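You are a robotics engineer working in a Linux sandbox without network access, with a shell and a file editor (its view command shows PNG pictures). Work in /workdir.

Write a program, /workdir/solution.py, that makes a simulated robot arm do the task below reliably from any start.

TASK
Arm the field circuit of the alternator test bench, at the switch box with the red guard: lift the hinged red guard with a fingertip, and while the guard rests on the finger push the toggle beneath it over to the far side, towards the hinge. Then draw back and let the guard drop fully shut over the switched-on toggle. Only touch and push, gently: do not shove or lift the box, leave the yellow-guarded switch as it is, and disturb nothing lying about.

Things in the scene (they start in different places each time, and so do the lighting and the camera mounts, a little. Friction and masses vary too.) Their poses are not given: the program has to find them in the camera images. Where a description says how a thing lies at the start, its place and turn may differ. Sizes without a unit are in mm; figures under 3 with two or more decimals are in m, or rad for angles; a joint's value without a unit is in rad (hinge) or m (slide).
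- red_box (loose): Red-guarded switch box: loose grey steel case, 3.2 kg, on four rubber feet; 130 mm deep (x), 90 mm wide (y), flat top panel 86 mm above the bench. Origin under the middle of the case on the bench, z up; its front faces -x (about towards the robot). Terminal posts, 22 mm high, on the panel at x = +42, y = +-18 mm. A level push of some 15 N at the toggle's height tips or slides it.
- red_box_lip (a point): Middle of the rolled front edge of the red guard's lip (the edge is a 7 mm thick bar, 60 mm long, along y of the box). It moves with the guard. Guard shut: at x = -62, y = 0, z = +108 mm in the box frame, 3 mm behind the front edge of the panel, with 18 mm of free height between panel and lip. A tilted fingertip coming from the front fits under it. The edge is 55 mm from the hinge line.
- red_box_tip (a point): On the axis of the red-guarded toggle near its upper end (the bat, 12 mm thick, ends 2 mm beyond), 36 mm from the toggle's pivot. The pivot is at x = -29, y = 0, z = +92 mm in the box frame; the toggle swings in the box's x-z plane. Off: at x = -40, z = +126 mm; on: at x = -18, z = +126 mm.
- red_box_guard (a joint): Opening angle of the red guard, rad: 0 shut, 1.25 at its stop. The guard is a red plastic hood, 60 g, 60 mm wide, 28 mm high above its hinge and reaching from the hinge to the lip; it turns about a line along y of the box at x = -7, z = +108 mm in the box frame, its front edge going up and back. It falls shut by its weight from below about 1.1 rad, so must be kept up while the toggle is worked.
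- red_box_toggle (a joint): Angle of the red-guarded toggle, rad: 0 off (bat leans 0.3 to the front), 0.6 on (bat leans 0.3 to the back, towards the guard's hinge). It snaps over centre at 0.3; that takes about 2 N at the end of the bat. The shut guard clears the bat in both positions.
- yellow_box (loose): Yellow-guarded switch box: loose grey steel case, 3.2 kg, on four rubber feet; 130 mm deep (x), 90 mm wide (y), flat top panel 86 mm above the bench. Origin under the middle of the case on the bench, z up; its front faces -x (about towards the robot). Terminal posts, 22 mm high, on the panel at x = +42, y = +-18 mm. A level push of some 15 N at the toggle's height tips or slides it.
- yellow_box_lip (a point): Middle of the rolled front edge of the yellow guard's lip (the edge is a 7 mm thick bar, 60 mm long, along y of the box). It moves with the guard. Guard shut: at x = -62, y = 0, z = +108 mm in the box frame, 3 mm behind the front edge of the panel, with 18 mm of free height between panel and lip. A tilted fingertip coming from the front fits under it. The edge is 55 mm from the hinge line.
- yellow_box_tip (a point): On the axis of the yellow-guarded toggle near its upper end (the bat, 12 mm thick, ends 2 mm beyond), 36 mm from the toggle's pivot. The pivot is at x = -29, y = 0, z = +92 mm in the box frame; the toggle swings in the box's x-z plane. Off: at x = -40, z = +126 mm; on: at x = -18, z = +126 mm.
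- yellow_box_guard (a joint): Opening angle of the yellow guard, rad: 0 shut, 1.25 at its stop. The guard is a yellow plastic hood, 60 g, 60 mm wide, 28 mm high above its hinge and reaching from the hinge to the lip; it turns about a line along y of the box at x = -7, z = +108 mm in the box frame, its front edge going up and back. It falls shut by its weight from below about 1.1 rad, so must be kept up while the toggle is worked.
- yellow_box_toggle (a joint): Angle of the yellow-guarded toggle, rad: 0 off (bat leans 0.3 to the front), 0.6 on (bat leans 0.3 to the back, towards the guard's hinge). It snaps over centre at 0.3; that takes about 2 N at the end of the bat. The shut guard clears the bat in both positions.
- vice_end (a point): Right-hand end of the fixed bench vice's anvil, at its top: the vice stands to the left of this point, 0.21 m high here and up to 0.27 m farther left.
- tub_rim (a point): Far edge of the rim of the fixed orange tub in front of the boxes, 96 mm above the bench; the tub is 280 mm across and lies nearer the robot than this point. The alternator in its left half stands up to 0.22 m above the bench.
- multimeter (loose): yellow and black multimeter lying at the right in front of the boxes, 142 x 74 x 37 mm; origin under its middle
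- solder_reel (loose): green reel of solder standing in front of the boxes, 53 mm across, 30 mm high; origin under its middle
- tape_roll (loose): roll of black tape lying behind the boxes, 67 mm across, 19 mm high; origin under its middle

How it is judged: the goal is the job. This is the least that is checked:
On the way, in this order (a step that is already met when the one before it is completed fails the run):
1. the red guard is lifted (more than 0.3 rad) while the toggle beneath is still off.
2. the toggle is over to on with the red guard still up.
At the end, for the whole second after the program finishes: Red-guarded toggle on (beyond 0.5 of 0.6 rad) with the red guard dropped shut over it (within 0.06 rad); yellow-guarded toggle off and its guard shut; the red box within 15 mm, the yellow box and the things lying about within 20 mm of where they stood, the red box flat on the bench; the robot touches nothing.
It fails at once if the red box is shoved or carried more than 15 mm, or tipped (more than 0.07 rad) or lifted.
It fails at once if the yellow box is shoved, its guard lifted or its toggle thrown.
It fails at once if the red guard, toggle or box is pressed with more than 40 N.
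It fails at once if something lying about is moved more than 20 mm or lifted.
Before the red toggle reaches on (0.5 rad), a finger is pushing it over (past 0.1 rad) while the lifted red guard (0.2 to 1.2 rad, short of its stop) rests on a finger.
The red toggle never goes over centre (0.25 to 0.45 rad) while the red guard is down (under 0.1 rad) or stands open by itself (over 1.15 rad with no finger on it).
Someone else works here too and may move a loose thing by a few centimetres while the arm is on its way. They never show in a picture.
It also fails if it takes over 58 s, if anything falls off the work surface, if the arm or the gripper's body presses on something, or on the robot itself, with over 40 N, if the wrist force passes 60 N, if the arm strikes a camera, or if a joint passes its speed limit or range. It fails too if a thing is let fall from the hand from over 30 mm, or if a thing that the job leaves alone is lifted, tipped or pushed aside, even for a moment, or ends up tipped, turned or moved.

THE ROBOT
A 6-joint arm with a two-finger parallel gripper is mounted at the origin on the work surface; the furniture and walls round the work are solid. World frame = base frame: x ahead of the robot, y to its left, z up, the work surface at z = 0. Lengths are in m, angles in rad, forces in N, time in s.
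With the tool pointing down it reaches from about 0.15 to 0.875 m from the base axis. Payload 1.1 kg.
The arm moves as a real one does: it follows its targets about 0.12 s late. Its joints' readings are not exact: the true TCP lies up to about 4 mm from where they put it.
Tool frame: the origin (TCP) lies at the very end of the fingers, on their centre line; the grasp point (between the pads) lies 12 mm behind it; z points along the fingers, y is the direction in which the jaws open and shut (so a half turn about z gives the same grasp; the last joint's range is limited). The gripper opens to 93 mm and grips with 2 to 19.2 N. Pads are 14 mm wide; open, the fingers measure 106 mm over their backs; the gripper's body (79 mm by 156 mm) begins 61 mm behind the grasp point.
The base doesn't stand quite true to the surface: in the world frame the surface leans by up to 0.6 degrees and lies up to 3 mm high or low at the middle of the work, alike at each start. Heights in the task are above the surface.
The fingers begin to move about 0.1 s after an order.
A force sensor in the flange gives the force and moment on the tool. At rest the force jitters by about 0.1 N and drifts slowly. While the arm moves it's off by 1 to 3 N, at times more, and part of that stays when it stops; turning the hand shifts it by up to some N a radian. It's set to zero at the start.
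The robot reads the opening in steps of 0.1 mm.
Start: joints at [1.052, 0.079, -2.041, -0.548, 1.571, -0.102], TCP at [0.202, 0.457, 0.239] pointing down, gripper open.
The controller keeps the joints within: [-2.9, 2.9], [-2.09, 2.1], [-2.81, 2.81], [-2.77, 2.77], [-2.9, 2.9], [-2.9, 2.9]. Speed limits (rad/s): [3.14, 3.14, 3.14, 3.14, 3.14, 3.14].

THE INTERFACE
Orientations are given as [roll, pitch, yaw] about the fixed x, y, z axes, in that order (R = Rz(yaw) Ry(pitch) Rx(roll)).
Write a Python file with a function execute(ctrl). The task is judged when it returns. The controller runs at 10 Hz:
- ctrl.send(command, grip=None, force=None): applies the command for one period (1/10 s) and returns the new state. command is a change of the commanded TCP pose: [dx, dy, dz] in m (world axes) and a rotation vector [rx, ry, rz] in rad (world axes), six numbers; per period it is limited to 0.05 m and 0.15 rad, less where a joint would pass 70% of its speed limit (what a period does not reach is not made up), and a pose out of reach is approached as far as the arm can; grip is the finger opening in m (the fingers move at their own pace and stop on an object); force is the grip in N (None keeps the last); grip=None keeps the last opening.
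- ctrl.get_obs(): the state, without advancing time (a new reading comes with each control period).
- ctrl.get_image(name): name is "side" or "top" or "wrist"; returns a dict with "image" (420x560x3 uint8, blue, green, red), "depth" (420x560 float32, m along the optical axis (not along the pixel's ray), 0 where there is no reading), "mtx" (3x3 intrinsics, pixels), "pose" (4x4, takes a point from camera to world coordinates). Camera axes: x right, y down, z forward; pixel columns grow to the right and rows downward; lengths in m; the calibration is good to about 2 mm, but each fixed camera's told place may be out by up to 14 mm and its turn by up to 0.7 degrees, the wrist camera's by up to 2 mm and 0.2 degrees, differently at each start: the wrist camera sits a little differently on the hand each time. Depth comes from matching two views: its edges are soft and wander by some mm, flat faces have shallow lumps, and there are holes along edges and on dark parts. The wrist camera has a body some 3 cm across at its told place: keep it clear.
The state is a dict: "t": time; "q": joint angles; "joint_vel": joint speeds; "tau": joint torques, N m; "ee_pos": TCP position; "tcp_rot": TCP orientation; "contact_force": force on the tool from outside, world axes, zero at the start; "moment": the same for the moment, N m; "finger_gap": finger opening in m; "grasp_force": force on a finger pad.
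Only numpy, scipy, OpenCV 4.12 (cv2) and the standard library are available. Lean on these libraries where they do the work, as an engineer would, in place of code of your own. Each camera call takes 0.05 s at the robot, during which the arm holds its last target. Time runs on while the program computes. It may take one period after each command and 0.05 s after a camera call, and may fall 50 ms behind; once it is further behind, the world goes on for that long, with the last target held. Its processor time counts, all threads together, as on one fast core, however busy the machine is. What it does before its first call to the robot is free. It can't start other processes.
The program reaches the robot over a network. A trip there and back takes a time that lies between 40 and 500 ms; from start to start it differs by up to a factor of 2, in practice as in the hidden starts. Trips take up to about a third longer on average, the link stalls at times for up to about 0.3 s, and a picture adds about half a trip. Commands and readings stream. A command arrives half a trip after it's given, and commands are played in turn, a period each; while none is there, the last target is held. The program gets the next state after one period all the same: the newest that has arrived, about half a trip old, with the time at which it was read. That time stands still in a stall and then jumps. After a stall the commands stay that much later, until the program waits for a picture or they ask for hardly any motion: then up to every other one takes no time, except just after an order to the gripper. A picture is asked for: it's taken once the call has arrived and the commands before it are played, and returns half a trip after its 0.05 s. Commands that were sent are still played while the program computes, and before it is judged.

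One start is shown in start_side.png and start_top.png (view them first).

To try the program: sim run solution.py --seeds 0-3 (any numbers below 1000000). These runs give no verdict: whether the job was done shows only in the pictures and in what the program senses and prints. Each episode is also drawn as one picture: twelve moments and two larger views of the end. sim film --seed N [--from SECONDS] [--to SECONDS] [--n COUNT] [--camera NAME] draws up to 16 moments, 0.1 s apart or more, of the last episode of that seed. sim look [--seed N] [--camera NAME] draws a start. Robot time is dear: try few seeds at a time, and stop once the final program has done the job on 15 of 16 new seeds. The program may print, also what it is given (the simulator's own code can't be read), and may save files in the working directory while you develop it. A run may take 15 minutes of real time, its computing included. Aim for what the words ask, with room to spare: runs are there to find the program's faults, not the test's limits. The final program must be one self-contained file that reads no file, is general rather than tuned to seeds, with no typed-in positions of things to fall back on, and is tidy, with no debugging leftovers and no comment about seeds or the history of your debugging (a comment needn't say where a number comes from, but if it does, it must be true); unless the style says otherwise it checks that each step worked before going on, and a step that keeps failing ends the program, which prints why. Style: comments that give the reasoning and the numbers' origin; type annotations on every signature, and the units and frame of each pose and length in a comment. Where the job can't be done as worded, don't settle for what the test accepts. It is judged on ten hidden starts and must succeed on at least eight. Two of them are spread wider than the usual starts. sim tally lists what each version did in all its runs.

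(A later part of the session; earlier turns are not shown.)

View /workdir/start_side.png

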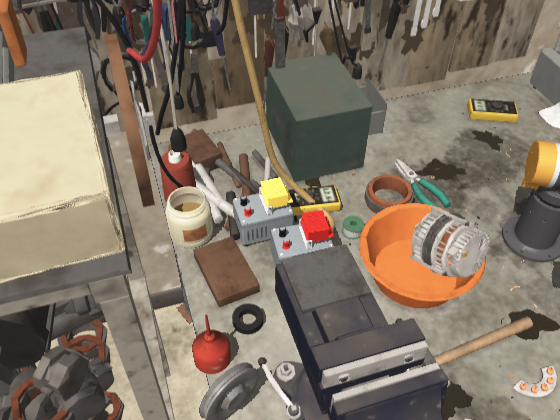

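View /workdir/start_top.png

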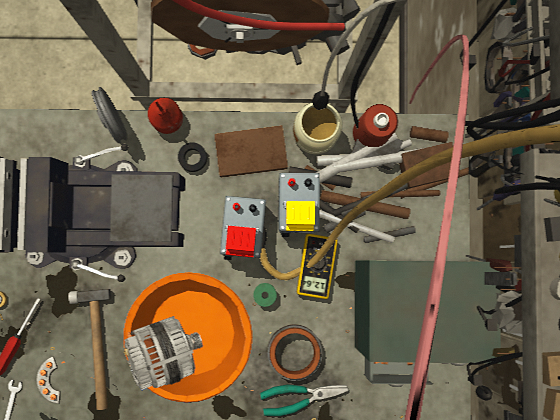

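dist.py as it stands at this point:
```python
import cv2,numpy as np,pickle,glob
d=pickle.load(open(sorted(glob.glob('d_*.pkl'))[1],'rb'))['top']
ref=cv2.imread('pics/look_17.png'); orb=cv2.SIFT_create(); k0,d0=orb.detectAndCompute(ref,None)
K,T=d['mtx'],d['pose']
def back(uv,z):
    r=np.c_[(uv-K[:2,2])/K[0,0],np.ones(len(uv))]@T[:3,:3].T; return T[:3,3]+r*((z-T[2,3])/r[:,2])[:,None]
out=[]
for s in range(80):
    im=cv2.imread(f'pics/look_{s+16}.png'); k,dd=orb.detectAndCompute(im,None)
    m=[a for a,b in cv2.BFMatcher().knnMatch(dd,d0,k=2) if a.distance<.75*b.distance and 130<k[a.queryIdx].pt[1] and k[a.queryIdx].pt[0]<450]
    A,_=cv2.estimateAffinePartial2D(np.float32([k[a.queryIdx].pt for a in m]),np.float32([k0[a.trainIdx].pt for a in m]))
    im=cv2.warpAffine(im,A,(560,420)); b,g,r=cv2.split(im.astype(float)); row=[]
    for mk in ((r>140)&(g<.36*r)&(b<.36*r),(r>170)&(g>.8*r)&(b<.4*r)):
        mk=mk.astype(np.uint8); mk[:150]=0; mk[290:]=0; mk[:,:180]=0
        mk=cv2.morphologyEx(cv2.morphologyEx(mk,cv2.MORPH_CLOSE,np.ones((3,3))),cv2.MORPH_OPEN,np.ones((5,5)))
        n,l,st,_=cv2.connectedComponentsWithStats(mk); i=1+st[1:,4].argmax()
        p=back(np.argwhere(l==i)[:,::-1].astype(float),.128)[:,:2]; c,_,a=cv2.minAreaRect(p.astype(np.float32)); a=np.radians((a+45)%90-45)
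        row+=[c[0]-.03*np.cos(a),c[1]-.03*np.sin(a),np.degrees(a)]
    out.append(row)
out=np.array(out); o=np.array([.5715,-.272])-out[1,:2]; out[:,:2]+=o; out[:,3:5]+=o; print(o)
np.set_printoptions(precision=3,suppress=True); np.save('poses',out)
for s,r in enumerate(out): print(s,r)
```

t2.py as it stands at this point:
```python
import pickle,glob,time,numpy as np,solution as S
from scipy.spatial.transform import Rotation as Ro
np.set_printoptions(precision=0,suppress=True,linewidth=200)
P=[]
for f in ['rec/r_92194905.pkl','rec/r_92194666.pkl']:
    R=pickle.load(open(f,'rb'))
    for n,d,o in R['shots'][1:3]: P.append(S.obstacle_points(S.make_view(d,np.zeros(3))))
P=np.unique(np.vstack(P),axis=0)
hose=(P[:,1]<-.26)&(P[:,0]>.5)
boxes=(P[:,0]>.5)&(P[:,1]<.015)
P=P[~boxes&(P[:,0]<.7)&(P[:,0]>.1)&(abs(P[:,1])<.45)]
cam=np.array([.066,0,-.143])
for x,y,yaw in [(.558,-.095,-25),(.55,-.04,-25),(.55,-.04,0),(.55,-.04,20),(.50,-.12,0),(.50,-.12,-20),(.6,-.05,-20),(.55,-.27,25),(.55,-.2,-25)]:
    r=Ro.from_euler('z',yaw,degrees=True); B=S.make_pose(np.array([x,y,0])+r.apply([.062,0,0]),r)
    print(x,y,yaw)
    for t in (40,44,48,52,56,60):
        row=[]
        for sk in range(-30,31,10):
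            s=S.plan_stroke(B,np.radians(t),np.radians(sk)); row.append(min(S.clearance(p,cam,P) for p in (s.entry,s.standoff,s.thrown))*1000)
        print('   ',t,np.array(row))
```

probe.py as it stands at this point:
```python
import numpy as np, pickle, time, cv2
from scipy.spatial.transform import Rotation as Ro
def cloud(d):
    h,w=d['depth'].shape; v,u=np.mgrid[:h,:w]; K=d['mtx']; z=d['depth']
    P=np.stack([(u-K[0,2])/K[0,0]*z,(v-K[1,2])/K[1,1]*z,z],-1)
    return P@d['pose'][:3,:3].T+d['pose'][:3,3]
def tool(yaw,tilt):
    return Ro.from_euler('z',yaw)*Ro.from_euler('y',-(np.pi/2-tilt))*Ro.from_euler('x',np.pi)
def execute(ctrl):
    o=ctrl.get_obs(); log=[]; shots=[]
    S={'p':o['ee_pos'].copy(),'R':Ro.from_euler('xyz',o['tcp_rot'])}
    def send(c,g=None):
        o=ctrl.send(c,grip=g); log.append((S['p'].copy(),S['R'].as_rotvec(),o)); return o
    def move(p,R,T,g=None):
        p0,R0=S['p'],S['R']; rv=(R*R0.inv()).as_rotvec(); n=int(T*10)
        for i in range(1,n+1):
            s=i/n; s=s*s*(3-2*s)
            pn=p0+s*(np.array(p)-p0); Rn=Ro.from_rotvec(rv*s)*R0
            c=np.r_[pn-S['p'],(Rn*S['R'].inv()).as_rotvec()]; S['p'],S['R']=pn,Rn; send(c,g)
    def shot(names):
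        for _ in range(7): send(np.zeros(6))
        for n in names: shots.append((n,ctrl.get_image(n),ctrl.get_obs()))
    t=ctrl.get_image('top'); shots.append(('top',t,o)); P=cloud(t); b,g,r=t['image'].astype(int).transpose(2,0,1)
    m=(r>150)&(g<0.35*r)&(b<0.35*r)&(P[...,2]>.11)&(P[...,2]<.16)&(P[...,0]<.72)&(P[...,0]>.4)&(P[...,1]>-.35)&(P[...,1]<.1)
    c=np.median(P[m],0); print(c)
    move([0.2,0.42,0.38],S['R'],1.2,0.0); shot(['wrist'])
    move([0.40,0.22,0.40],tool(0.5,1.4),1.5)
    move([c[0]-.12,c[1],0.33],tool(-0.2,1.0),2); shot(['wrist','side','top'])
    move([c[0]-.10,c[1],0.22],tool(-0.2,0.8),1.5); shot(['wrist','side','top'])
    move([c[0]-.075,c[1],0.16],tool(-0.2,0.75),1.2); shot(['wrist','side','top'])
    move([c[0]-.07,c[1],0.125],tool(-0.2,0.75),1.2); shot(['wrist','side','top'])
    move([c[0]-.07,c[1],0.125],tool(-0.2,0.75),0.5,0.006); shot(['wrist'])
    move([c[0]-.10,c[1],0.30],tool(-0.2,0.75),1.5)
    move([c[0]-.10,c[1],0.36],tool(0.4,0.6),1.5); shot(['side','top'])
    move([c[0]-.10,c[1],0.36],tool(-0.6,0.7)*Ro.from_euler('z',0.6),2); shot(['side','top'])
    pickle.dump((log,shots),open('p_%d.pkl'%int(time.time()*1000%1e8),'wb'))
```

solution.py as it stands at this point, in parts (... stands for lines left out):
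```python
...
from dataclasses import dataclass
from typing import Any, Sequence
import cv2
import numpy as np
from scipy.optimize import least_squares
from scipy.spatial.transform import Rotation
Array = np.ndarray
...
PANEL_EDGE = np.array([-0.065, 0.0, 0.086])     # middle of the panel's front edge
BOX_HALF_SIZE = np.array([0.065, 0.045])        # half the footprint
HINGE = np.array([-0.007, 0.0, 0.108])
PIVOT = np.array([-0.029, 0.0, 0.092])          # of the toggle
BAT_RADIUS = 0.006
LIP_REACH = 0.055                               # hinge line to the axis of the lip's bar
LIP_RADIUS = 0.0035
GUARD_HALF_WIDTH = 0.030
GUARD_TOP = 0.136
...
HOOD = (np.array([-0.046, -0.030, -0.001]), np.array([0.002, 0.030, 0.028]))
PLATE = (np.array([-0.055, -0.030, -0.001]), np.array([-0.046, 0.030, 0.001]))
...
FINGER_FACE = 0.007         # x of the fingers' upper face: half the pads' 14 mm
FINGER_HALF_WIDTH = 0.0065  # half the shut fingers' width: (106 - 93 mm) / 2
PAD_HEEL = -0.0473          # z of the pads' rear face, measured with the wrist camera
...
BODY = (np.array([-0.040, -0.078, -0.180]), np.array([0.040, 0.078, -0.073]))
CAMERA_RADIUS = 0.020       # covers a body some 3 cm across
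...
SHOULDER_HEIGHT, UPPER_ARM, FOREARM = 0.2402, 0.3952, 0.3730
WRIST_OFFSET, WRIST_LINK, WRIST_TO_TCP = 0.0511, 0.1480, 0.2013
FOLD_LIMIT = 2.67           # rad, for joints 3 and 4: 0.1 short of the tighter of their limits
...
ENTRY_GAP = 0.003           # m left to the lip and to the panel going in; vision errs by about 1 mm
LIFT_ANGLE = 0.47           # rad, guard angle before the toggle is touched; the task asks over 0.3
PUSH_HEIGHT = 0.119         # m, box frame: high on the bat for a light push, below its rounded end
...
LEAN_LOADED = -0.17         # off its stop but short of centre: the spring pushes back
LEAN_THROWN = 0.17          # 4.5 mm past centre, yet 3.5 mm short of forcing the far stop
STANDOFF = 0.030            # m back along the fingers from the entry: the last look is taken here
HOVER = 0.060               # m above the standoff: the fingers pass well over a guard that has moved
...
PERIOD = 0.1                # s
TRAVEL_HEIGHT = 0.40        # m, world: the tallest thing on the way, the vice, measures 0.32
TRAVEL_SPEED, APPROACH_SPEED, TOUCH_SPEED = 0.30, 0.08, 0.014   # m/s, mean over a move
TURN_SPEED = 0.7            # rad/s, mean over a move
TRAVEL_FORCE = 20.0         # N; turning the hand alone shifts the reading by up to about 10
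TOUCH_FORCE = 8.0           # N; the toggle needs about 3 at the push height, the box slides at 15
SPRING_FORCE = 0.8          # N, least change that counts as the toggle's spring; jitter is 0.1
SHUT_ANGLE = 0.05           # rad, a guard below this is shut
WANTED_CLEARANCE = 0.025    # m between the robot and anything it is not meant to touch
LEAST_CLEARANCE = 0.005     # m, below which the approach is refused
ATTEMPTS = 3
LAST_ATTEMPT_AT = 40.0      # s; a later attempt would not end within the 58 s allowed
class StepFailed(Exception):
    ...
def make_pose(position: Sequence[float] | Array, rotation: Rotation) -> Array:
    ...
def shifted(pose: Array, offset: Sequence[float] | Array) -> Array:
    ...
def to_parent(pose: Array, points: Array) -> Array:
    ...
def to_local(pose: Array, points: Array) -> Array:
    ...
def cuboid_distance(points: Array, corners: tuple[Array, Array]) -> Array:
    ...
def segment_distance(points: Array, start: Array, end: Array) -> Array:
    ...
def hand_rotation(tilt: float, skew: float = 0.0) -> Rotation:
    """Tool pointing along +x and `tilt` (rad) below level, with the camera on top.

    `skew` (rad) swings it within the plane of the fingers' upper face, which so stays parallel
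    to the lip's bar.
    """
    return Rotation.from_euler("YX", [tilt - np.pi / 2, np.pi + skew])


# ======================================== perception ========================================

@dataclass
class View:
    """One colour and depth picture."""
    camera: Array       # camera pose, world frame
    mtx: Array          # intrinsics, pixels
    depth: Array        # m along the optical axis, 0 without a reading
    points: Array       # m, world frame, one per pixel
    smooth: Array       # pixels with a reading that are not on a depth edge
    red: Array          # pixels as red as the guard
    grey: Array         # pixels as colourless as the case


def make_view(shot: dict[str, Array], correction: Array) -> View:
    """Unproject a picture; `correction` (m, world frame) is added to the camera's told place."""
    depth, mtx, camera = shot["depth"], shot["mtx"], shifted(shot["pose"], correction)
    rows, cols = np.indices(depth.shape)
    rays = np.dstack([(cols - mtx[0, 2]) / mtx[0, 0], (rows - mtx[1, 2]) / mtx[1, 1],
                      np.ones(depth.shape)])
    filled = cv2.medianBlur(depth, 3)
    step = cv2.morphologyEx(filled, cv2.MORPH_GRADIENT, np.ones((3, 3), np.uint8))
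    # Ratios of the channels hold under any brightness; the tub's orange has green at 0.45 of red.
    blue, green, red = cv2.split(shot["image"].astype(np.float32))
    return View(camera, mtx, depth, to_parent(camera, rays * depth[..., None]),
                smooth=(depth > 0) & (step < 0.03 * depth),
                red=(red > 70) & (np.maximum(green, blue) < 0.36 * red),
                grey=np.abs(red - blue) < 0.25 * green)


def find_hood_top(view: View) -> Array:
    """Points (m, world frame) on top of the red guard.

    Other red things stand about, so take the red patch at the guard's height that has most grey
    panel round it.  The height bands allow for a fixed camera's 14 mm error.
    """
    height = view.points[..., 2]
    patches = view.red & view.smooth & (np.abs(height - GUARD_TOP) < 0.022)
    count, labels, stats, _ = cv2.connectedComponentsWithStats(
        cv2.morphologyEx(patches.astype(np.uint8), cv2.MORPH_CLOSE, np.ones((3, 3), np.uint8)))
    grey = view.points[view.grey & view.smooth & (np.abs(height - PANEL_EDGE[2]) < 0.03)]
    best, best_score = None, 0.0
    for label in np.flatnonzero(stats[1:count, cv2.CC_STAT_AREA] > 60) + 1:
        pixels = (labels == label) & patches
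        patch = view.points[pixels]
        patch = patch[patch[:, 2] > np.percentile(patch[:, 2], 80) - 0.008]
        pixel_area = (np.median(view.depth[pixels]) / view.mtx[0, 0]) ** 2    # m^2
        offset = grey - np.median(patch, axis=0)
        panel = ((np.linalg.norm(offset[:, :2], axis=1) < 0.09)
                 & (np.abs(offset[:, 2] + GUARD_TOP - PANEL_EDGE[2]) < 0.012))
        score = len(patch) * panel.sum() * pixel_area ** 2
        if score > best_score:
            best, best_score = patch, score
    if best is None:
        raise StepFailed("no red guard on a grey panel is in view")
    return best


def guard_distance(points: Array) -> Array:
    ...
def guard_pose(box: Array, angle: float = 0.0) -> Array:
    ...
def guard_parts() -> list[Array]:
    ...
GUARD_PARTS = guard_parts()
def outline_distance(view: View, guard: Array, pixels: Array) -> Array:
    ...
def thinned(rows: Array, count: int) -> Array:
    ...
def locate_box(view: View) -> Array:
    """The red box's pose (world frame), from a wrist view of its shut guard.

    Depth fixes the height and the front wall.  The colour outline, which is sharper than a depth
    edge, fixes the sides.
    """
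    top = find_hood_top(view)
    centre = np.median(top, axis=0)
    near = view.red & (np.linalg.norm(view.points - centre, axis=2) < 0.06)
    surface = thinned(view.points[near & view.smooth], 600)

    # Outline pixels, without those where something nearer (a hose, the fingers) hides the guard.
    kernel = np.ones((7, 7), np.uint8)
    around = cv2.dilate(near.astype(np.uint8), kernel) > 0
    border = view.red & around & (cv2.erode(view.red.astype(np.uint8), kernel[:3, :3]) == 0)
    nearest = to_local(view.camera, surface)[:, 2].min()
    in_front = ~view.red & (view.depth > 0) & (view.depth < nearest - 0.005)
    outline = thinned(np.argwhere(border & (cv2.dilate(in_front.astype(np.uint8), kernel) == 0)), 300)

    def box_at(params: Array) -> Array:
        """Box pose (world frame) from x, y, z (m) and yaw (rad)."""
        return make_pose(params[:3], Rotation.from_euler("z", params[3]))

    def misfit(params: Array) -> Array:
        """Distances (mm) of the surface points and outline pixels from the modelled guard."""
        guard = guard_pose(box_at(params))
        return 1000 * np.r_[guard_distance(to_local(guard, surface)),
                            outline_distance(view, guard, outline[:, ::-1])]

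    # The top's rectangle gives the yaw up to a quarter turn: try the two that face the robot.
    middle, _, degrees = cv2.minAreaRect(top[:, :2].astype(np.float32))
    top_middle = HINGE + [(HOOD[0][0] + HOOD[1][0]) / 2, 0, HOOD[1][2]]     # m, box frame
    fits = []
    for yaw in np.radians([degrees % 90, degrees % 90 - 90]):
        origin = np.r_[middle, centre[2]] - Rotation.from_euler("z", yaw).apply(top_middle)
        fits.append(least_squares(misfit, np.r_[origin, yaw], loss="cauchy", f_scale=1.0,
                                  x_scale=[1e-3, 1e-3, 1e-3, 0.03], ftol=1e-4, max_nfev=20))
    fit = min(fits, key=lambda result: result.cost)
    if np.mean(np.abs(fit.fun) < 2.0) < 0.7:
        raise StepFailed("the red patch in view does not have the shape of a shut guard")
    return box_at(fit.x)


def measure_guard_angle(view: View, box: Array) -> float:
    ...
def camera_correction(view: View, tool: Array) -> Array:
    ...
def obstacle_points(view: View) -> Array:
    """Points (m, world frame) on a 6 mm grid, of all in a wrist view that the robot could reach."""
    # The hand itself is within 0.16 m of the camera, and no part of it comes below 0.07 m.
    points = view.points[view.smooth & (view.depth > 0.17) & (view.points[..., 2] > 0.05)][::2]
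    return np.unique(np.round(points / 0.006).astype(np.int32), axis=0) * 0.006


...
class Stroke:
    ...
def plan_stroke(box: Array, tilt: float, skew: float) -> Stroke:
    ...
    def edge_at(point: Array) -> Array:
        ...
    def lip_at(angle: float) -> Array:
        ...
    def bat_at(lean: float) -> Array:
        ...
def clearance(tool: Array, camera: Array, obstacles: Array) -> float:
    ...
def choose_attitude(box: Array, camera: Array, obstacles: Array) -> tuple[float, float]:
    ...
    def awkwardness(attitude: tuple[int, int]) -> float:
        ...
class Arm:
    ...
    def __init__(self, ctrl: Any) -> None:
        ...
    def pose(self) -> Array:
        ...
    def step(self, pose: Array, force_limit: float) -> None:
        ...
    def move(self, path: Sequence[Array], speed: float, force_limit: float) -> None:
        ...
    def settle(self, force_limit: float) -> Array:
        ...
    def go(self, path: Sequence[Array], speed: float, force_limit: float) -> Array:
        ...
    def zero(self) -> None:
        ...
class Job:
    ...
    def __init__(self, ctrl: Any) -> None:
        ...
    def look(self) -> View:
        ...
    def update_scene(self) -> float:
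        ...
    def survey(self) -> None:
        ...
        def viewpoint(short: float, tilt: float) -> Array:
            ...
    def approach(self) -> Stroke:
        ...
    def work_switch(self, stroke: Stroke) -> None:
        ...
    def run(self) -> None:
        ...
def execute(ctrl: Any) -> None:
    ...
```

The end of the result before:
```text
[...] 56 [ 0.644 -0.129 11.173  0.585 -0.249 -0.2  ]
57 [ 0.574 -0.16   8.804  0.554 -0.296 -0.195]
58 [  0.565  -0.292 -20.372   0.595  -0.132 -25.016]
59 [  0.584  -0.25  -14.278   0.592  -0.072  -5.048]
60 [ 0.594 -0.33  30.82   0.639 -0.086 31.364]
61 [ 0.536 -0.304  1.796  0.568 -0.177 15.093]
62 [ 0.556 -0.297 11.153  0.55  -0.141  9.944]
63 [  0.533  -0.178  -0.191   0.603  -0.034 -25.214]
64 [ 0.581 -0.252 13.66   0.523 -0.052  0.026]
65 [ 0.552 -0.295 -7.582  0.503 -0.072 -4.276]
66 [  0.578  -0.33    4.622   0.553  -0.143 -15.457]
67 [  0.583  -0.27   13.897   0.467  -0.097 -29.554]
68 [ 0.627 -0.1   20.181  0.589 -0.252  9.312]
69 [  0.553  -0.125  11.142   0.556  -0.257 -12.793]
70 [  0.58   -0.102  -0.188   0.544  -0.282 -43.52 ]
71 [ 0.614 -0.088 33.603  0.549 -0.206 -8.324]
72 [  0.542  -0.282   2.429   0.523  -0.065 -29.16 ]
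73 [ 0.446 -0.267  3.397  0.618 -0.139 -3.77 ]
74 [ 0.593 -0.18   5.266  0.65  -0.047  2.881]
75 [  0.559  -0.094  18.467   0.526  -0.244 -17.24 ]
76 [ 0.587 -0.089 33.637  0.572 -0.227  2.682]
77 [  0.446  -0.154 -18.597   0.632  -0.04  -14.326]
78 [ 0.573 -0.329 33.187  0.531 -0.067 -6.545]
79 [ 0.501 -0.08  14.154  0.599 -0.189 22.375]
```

```bash
cd /workdir; python -c "
import cv2,numpy as np
S=[16,20,22,27,31,37,54,55,61,65,78,73]
im=[cv2.putText(cv2.resize(cv2.imread(f'pics/look_{s+16}.png')[130:330,200:420],None,fx=2,fy=2,interpolation=cv2.INTER_CUBIC),str(s),(5,25),0,1,(255,255,255),2) for s in S]
cv2.imwrite('m.png',np.vstack([np.hstack(im[i:i+4]) for i in (0,4,8)]))"
```

View /workdir/m.png

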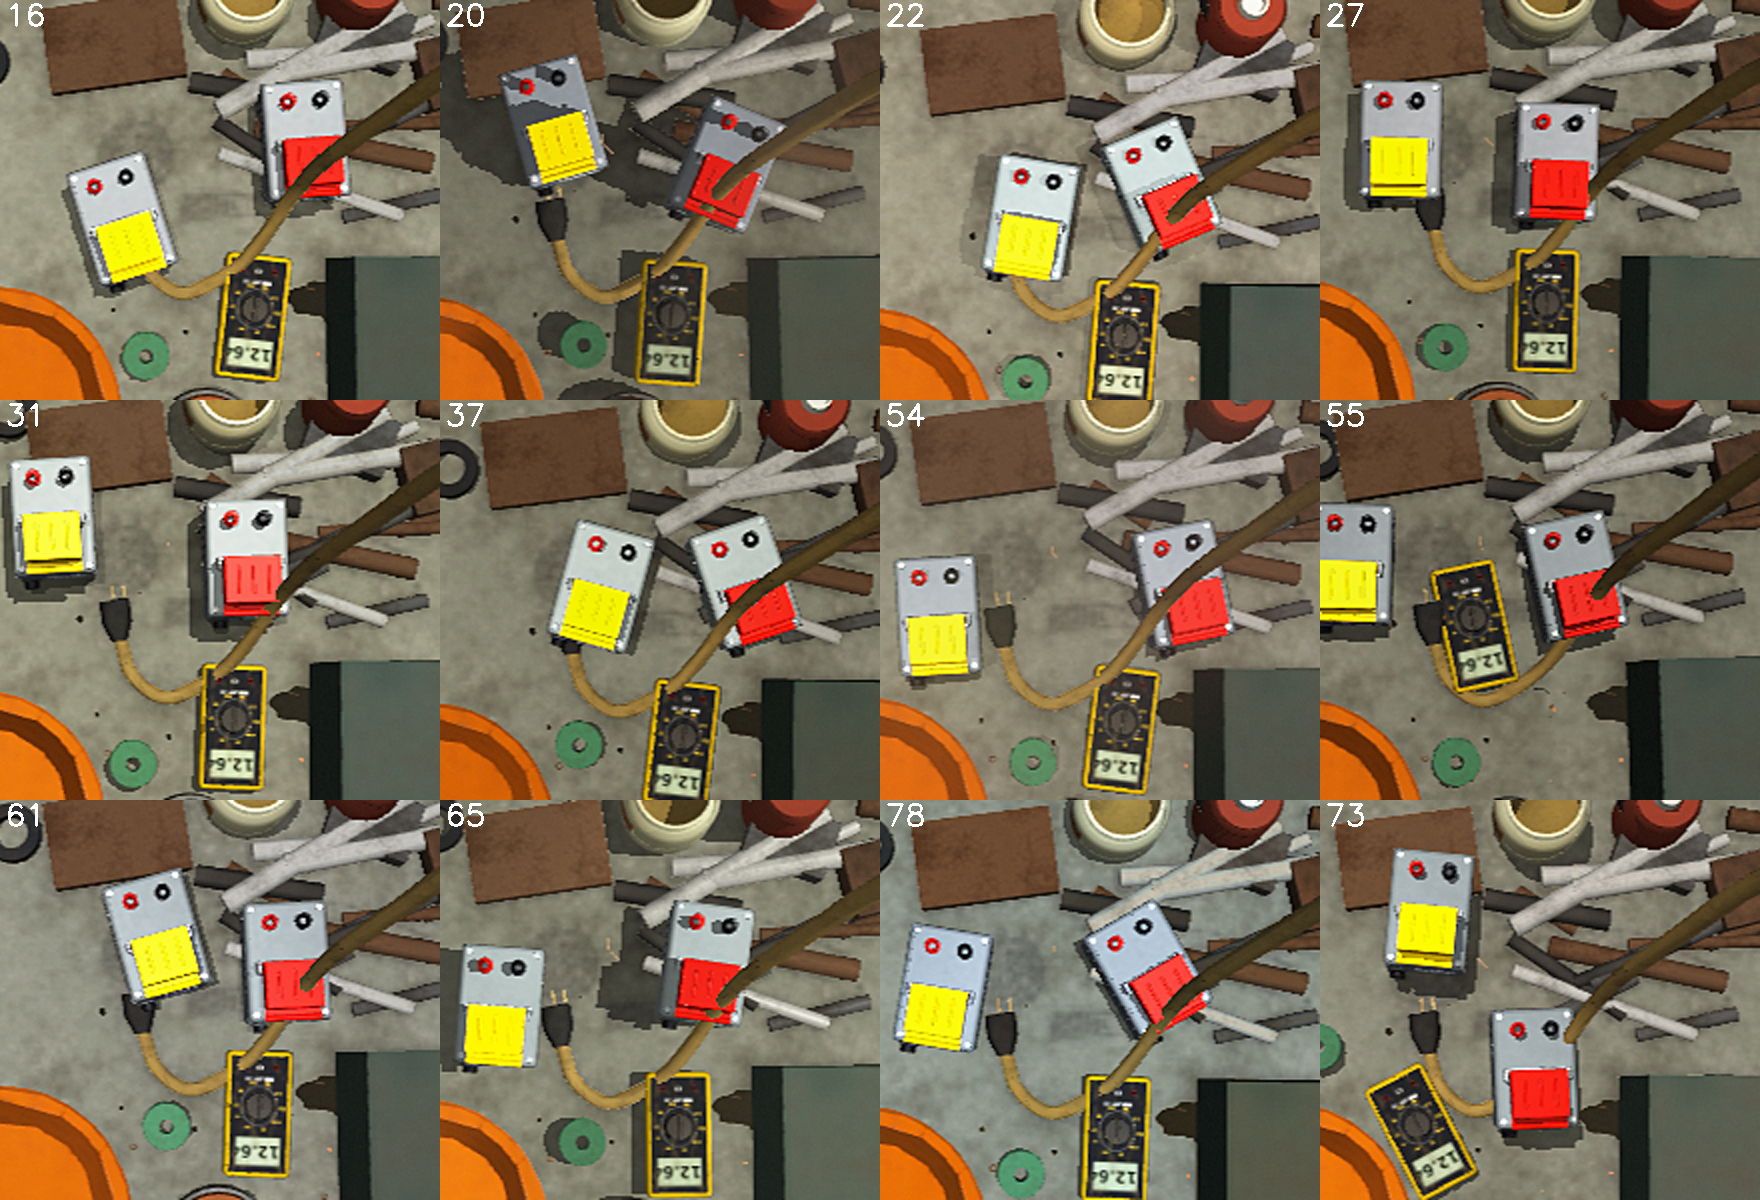

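```bash
cd /workdir; python - <<'E'
import re
s=open('solution.py').read()
def rep(a,b):
    global s
    assert s.count(a)==1,a
    s=s.replace(a,b)
rep('''    grey: Array         # pixels as colourless as the case
''','''    grey: Array         # pixels as colourless as the case
    hose: Array         # pixels on or next to the tan hose that dangles among the boxes
''')
rep('''    return View(camera, mtx, depth,''','''    tan = ((np.abs(green - 0.77 * red) < 0.09 * red) & (np.abs(blue - 0.43 * red) < 0.16 * red))
    tan = cv2.morphologyEx(tan.astype(np.uint8), cv2.MORPH_OPEN, np.ones((3, 3), np.uint8))
    return View(camera, mtx, depth,''')
rep('''grey=np.abs(red - blue) < 0.25 * green)''','''grey=np.abs(red - blue) < 0.25 * green,
                hose=cv2.dilate(tan, np.ones((9, 9), np.uint8)) > 0)''')
rep('''    return best


def guard_distance''','''    # The hose may cut the top in two: gather the red points level with the patch and next to it.
    points = view.points[patches]
    offset = points - np.median(best, axis=0)
    return points[(np.linalg.norm(offset[:, :2], axis=1) < 0.06) & (np.abs(offset[:, 2]) < 0.005)]


def guard_distance''')
rep('''    centre = np.median(top, axis=0)
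    near = view.red & (np.linalg.norm(view.points - centre, axis=2) < 0.06)
''','''    middle, _, degrees = cv2.minAreaRect(top[:, :2].astype(np.float32))
    centre = np.r_[middle, np.median(top[:, 2])]
    near = view.red & (np.linalg.norm(view.points - centre, axis=2) < 0.06)
''')
rep('''    middle, _, degrees = cv2.minAreaRect(top[:, :2].astype(np.float32))
    top_middle''','''    top_middle''')
rep("np.r_[middle, centre[2]] - Rot","centre - Rot")
rep('''    outline = thinned(np.argwhere(border & (cv2.dilate(in_front.astype(np.uint8), kernel) == 0)), 300)''','''    hidden = view.hose | (cv2.dilate(in_front.astype(np.uint8), kernel) > 0)
    outline = thinned(np.argwhere(border & ~hidden), 300)''')
rep('''view.points[view.smooth & (view.depth > 0.17) & (view.points[..., 2] > 0.05)][::2]''','''view.points[view.smooth & ~view.hose & (view.depth > 0.17) & (view.points[..., 2] > 0.05)][::2]''')
open('solution.py','w').write(s)
E
cat > t2.py <<'E'
import pickle,glob,time,numpy as np,solution as S
from scipy.spatial.transform import Rotation as Ro
np.set_printoptions(precision=0,suppress=True,linewidth=200)
P=[]
for f in ['rec/r_92194905.pkl','rec/r_92194666.pkl']:
    R=pickle.load(open(f,'rb'))
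    for n,d,o in R['shots'][1:3]: P.append(S.obstacle_points(S.make_view(d,np.zeros(3))))
P=np.unique(np.vstack(P),axis=0)
print('hose left',((P[:,1]<-.26)&(P[:,0]>.51)&(P[:,0]<.68)&(P[:,2]>.15)).sum())
boxes=(P[:,0]>.505)&(P[:,1]<.015)
P=P[~boxes&(P[:,0]<.7)&(P[:,0]>.1)&(abs(P[:,1])<.5)]
cam=np.array([.066,0,-.143])
def box(x,y,yaw):
    r=Ro.from_euler('z',yaw,degrees=True); return S.make_pose(np.array([x,y,-.002])+r.apply([.062,0,0]),r)
g=lambda a,b,z:np.array([(x,y,z) for x in np.arange(*a,.006) for y in np.arange(*b,.006)])
Y=np.vstack([g((-.065,.066),(-.045,.046),.086),g((-.053,-.004),(-.03,.031),.136),g((-.065,-.05),(-.03,.031),.111),g((.036,.05),(-.024,.025),.108)])
if __name__=='__main__':
 for i,r in enumerate(np.load('poses.npy')):
  for a,b in ((r[:3],r[3:]),(r[3:],r[:3])):
    B=box(*a); O=np.vstack([P,S.to_parent(box(*b),Y)]); O=O[np.linalg.norm(O[:,:2]-a[:2],axis=1)<.38]
    row=[]
    for t in (44,48,52,56,60,64):
        best=(-99,0)
        for sk in sorted(range(-40,41,5),key=abs):
            s=S.plan_stroke(B,np.radians(t),np.radians(sk)); c=min(S.clearance(p,cam,O) for p in (s.entry,s.standoff,s.thrown))*1000
            if c>best[0]: best=(round(c),sk)
            if c>18: break
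        row.append(best)
        if best[0]>18: break
    if len(row)>2 or abs(row[-1][1])>30: print(i,'R' if a[0]==r[0] else 'y',a*[1000,1000,1],row,flush=True)
E
OMP_NUM_THREADS=1 python t2.py
```

```text
hose left 35
0 R [617. -70.  -8.] [(-6, 5), (11, 10), (20, 15)]
1 R [ 572. -272.   20.] [(16, -25), (17, -25), (18, -25), (19, -25)]
1 y [561. -52. -27.] [(-20, 20), (-9, 25), (1, 30), (9, 35), (18, 35), (24, 35)]
2 R [555. -91. -23.] [(-11, 10), (1, 20), (14, 20), (19, 20)]
3 y [579. -54.  -5.] [(-1, 35), (14, 30), (18, 20), (18, 20), (18, 20), (27, 25)]
5 y [ 619. -121.    7.] [(-3, 15), (4, 0), (10, 0), (15, -15), (21, 0)]
8 y [ 579. -292.  -16.] [(1, 0), (3, 0), (5, 0), (9, 0), (13, -10), (18, -5)]
9 R [ 589. -297.   -0.] [(-6, -5), (-6, -5), (-5, -5), (-4, -5), (-4, -5), (-3, -5)]
11 y [ 589. -186.  -32.] [(16, 40), (19, 40)]
13 y [540. -52. -24.] [(-17, 20), (-6, 25), (4, 30), (15, 30), (19, 30)]
14 R [ 551. -283.   12.] [(15, -25), (17, -25), (18, -25), (18, -25), (19, -25)]
15 R [ 583. -115.  -15.] [(-2, 40), (9, 10), (25, 10)]
16 R [ 579. -327.   -0.] [(2, -30), (2, -30), (2, -30), (2, -30), (4, -35), (8, -35)]
17 R [ 568. -134.  -11.] [(8, 30), (18, 25), (19, 0)]
19 R [ 536. -183.  -21.] [(23, 35)]
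19 y [585. -73.  12.] [(1, 0), (8, 0), (9, 0), (9, 0), (10, 0), (10, 0)]
20 R [ 537. -321.  -22.] [(1, -20), (5, -20), (13, -25), (21, -30)]
21 R [582. -36.  -9.] [(-10, 20), (4, 25), (18, 35), (22, 35)]
21 y [ 608. -187.  -32.] [(20, 40)]
22 R [ 551. -335.   25.] [(-20, -40), (-19, -40), (-17, -40), (-17, -40), (-15, -40), (-13, -40)]
23 R [511. -56.  -0.] [(15, 40), (18, 15), (23, 20)]
24 R [ 577. -327.    2.] [(0, -35), (3, -35), (8, -35), (8, -35), (14, -40), (17, -40)]
24 y [ 532. -111.  -21.] [(-8, 5), (8, 10), (22, 15)]
25 R [ 618. -106.  -30.] [(-10, 0), (4, 10), (17, 15), (20, 10)]
25 y [ 517. -290.   -0.] [(14, -15), (14, -15), (21, -20)]
26 R [ 600. -147.   14.] [(2, -5), (10, -10), (18, -15), (25, -15)]
28 R [ 480. -119.  -27.] [(-6, 40), (7, 10), (21, 15)]
28 y [ 646. -100.   -0.] [(-3, 10), (4, 0), (10, 0), (15, -5), (21, 0)]
29 y [ 531. -168.  -23.] [(17, 40), (25, 40)]
33 R [ 579. -179.  -19.] [(27, 35)]
33 y [649. -83.  12.] [(-4, -5), (7, -10), (8, -10), (9, -10), (9, -10), (8, -10)]
34 y [ 564. -314.   -8.] [(7, -20), (8, -25), (9, -25), (10, -25), (10, -25), (10, -25)]
36 R [491. -71. -14.] [(-4, 40), (9, 15), (15, 20), (19, 20)]
37 R [ 541. -356.   18.] [(-26, -40), (-25, -40), (-24, -40), (-24, -40), (-22, -40), (-22, -40)]
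37 y [ 536. -159.  -14.] [(24, 35)]
38 R [586. -90.  24.] [(15, 0), (18, 0), (20, 0)]
39 y [ 614. -124.   -0.] [(0, 5), (13, 0), (25, -5)]
40 y [523. -63. -11.] [(-4, 40), (13, 40), (20, 20)]
41 y [ 494. -268.  -22.] [(12, 5), (18, 0), (23, -5)]
43 y [ 571. -302.  -20.] [(16, -10), (17, -10), (25, -15)]
45 R [602. -85.  14.] [(0, 0), (6, 10), (13, 0), (19, 0)]
46 R [ 490. -124.  -11.] [(24, 35)]
46 y [ 550. -358.   12.] [(-21, -40), (-21, -40), (-20, -40), (-19, -40), (-18, -40), (-18, -40)]
47 R [ 601. -163.   -0.] [(6, 10), (15, 5), (25, 0)]
47 y [ 558. -289.   -0.] [(15, -15), (16, -20), (23, -20)]
48 R [ 579. -136.  -12.] [(6, 30), (16, 25), (22, 0)]
49 R [573. -98. -15.] [(-7, 5), (8, 15), (22, 15)]
49 y [ 543. -363.   16.] [(-28, -40), (-27, -40), (-27, -40), (-26, -40), (-25, -40), (-23, -40)]
50 R [587. -55.  14.] [(8, 10), (8, 10), (8, 10), (9, 10), (9, 10), (9, 10)]
51 y [512. -39. -14.] [(-10, 15), (3, 20), (9, 30), (13, 30), (16, 30), (19, 30)]
52 y [608. -36. -17.] [(-15, 20), (-7, 25), (3, 35), (8, 35), (9, 35), (8, 35)]
54 R [ 534. -355.   11.] [(-18, -40), (-18, -40), (-17, -40), (-16, -40), (-16, -40), (-15, -40)]
54 y [492. -76.   4.] [(19, 40)]
55 R [ 534. -312.    8.] [(2, -30), (3, -30), (6, -35), (8, -35), (12, -35), (13, -35)]
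55 y [548. -54.  -0.] [(24, 40)]
56 R [ 644. -129.   11.] [(0, 0), (8, -5), (18, -10), (19, -10)]
57 y [ 554. -296.   -0.] [(16, -20), (16, -20), (16, -20), (21, -25)]
58 y [ 595. -132.  -25.] [(-8, 5), (7, 10), (18, 5), (25, 5)]
59 y [592. -72.  -5.] [(6, 40), (19, 35)]
60 R [ 594. -330.   31.] [(-13, 40), (-9, 40), (-3, 40), (2, 40), (8, 40), (12, 40)]
61 R [ 536. -304.    2.] [(9, -25), (13, -25), (13, -25), (13, -25), (19, -30)]
62 R [ 556. -297.   11.] [(8, -30), (12, -30), (14, -30), (14, -30), (15, -30), (16, -30)]
63 y [603. -34. -25.] [(-19, 25), (-15, 30), (-8, 35), (-2, 35), (-3, 35), (0, 35)]
64 y [523. -52.   0.] [(18, 40), (18, 15), (24, 20)]
65 R [ 552. -295.   -8.] [(16, -15), (16, -15), (20, -20)]
65 y [503. -72.  -4.] [(15, 40), (18, 15), (22, 15)]
66 R [ 578. -330.    5.] [(0, -35), (1, -35), (0, -40), (8, -40), (10, -40), (11, -40)]
66 y [ 553. -143.  -15.] [(16, 40), (21, 35)]
67 y [467. -97. -30.] [(-10, 10), (3, 15), (11, 15), (15, 20), (19, 20)]
71 R [614. -88.  34.] [(-6, -15), (-1, -20), (5, -20), (6, -15), (9, -15), (11, -10)]
72 R [ 542. -282.    2.] [(18, -15), (18, -15), (18, -15), (19, -15)]
72 y [523. -65. -29.] [(-18, 20), (-8, 25), (5, 25), (15, 30), (18, 30), (21, 30)]
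73 y [ 618. -139.   -4.] [(2, 15), (15, 5), (28, 0)]
74 y [650. -47.   3.] [(0, 15), (2, 10), (2, 10), (2, 10), (2, 10), (2, 10)]
77 y [632. -40. -14.] [(-14, 20), (-3, 25), (2, 35), (8, 35), (10, 35), (12, 35)]
78 R [ 573. -329.   33.] [(-24, 40), (-20, 40), (-14, 40), (-10, 40), (-5, 40), (-2, 40)]
78 y [531. -67.  -7.] [(10, 40), (18, 30), (18, 15), (29, 20)]
```

```bash
cd /workdir; python - <<'E'
s=open('probe.py').read()
s=s[:s.index("    t=ctrl.get_image('top')")]+'''
    move([0.2,0.42,0.42],S['R'],1.2,0.0)
    move([0.60,-0.05,0.50],tool(0.0,0.3),3); shot(['top','side'])
    for r in (1.57,2.6,-1.57):
        move([0.60,-0.05,0.50],tool(0.0,0.3)*Ro.from_euler('z',r) if r!=-1.57 else tool(0,.3),2.5 if r<0 else 1.5)
        if r<0: move([0.60,-0.05,0.50],tool(0.0,0.3)*Ro.from_euler('z',r),1.5)
        shot(['top','side'])
    pickle.dump((log,shots),open('hand.pkl','wb'))
'''
open('probe2.py','w').write(s)
E
sim run probe2.py --seeds 1; cat > h.py <<'E'
import pickle,numpy as np,cv2,solution as S
log,shots=pickle.load(open('hand.pkl','rb')); out=[]
for n,d,o in shots:
    T=S.make_pose(o['ee_pos'],S.Rotation.from_euler('xyz',o['tcp_rot']))
    pr=lambda p:(lambda c:c[...,:2]/c[...,2:])(S.to_local(d['pose'],S.to_parent(T,p))@d['mtx'].T)
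    c=pr(np.array([0,0,-.14])); k=2.2
    A=np.array([[k,0,220-k*c[0]],[0,k,260-k*c[1]]]); im=cv2.warpAffine(d['image'],A,(440,520),flags=cv2.INTER_CUBIC)
    V=np.array(np.meshgrid(*np.transpose(S.BODY))).reshape(3,-1).T; U=(pr(V)*k+A[:,2]).astype(int)
    for i in range(8):
        for j in range(i):
            if (V[i]!=V[j]).sum()==1: cv2.line(im,tuple(U[i]),tuple(U[j]),(0,255,0))
    cv2.circle(im,tuple((pr(np.zeros(3))*k+A[:,2]).astype(int)),3,(0,0,255))
    out.append(im)
cv2.imwrite('m.png',np.vstack([np.hstack(out[0::2]),np.hstack(out[1::2])]))
E
python h.py
```

View /workdir/m.png

```text
seed 1: ran (18.04 s)
  peaks (forces smoothed over 0.04 s; joint_speed as a share of its limit): {'wrist_N': 0.52, 'joint_speed': 0.48}
seed 1 drawn, picture: /workdir/pics/film_6_1.png
1 run
```

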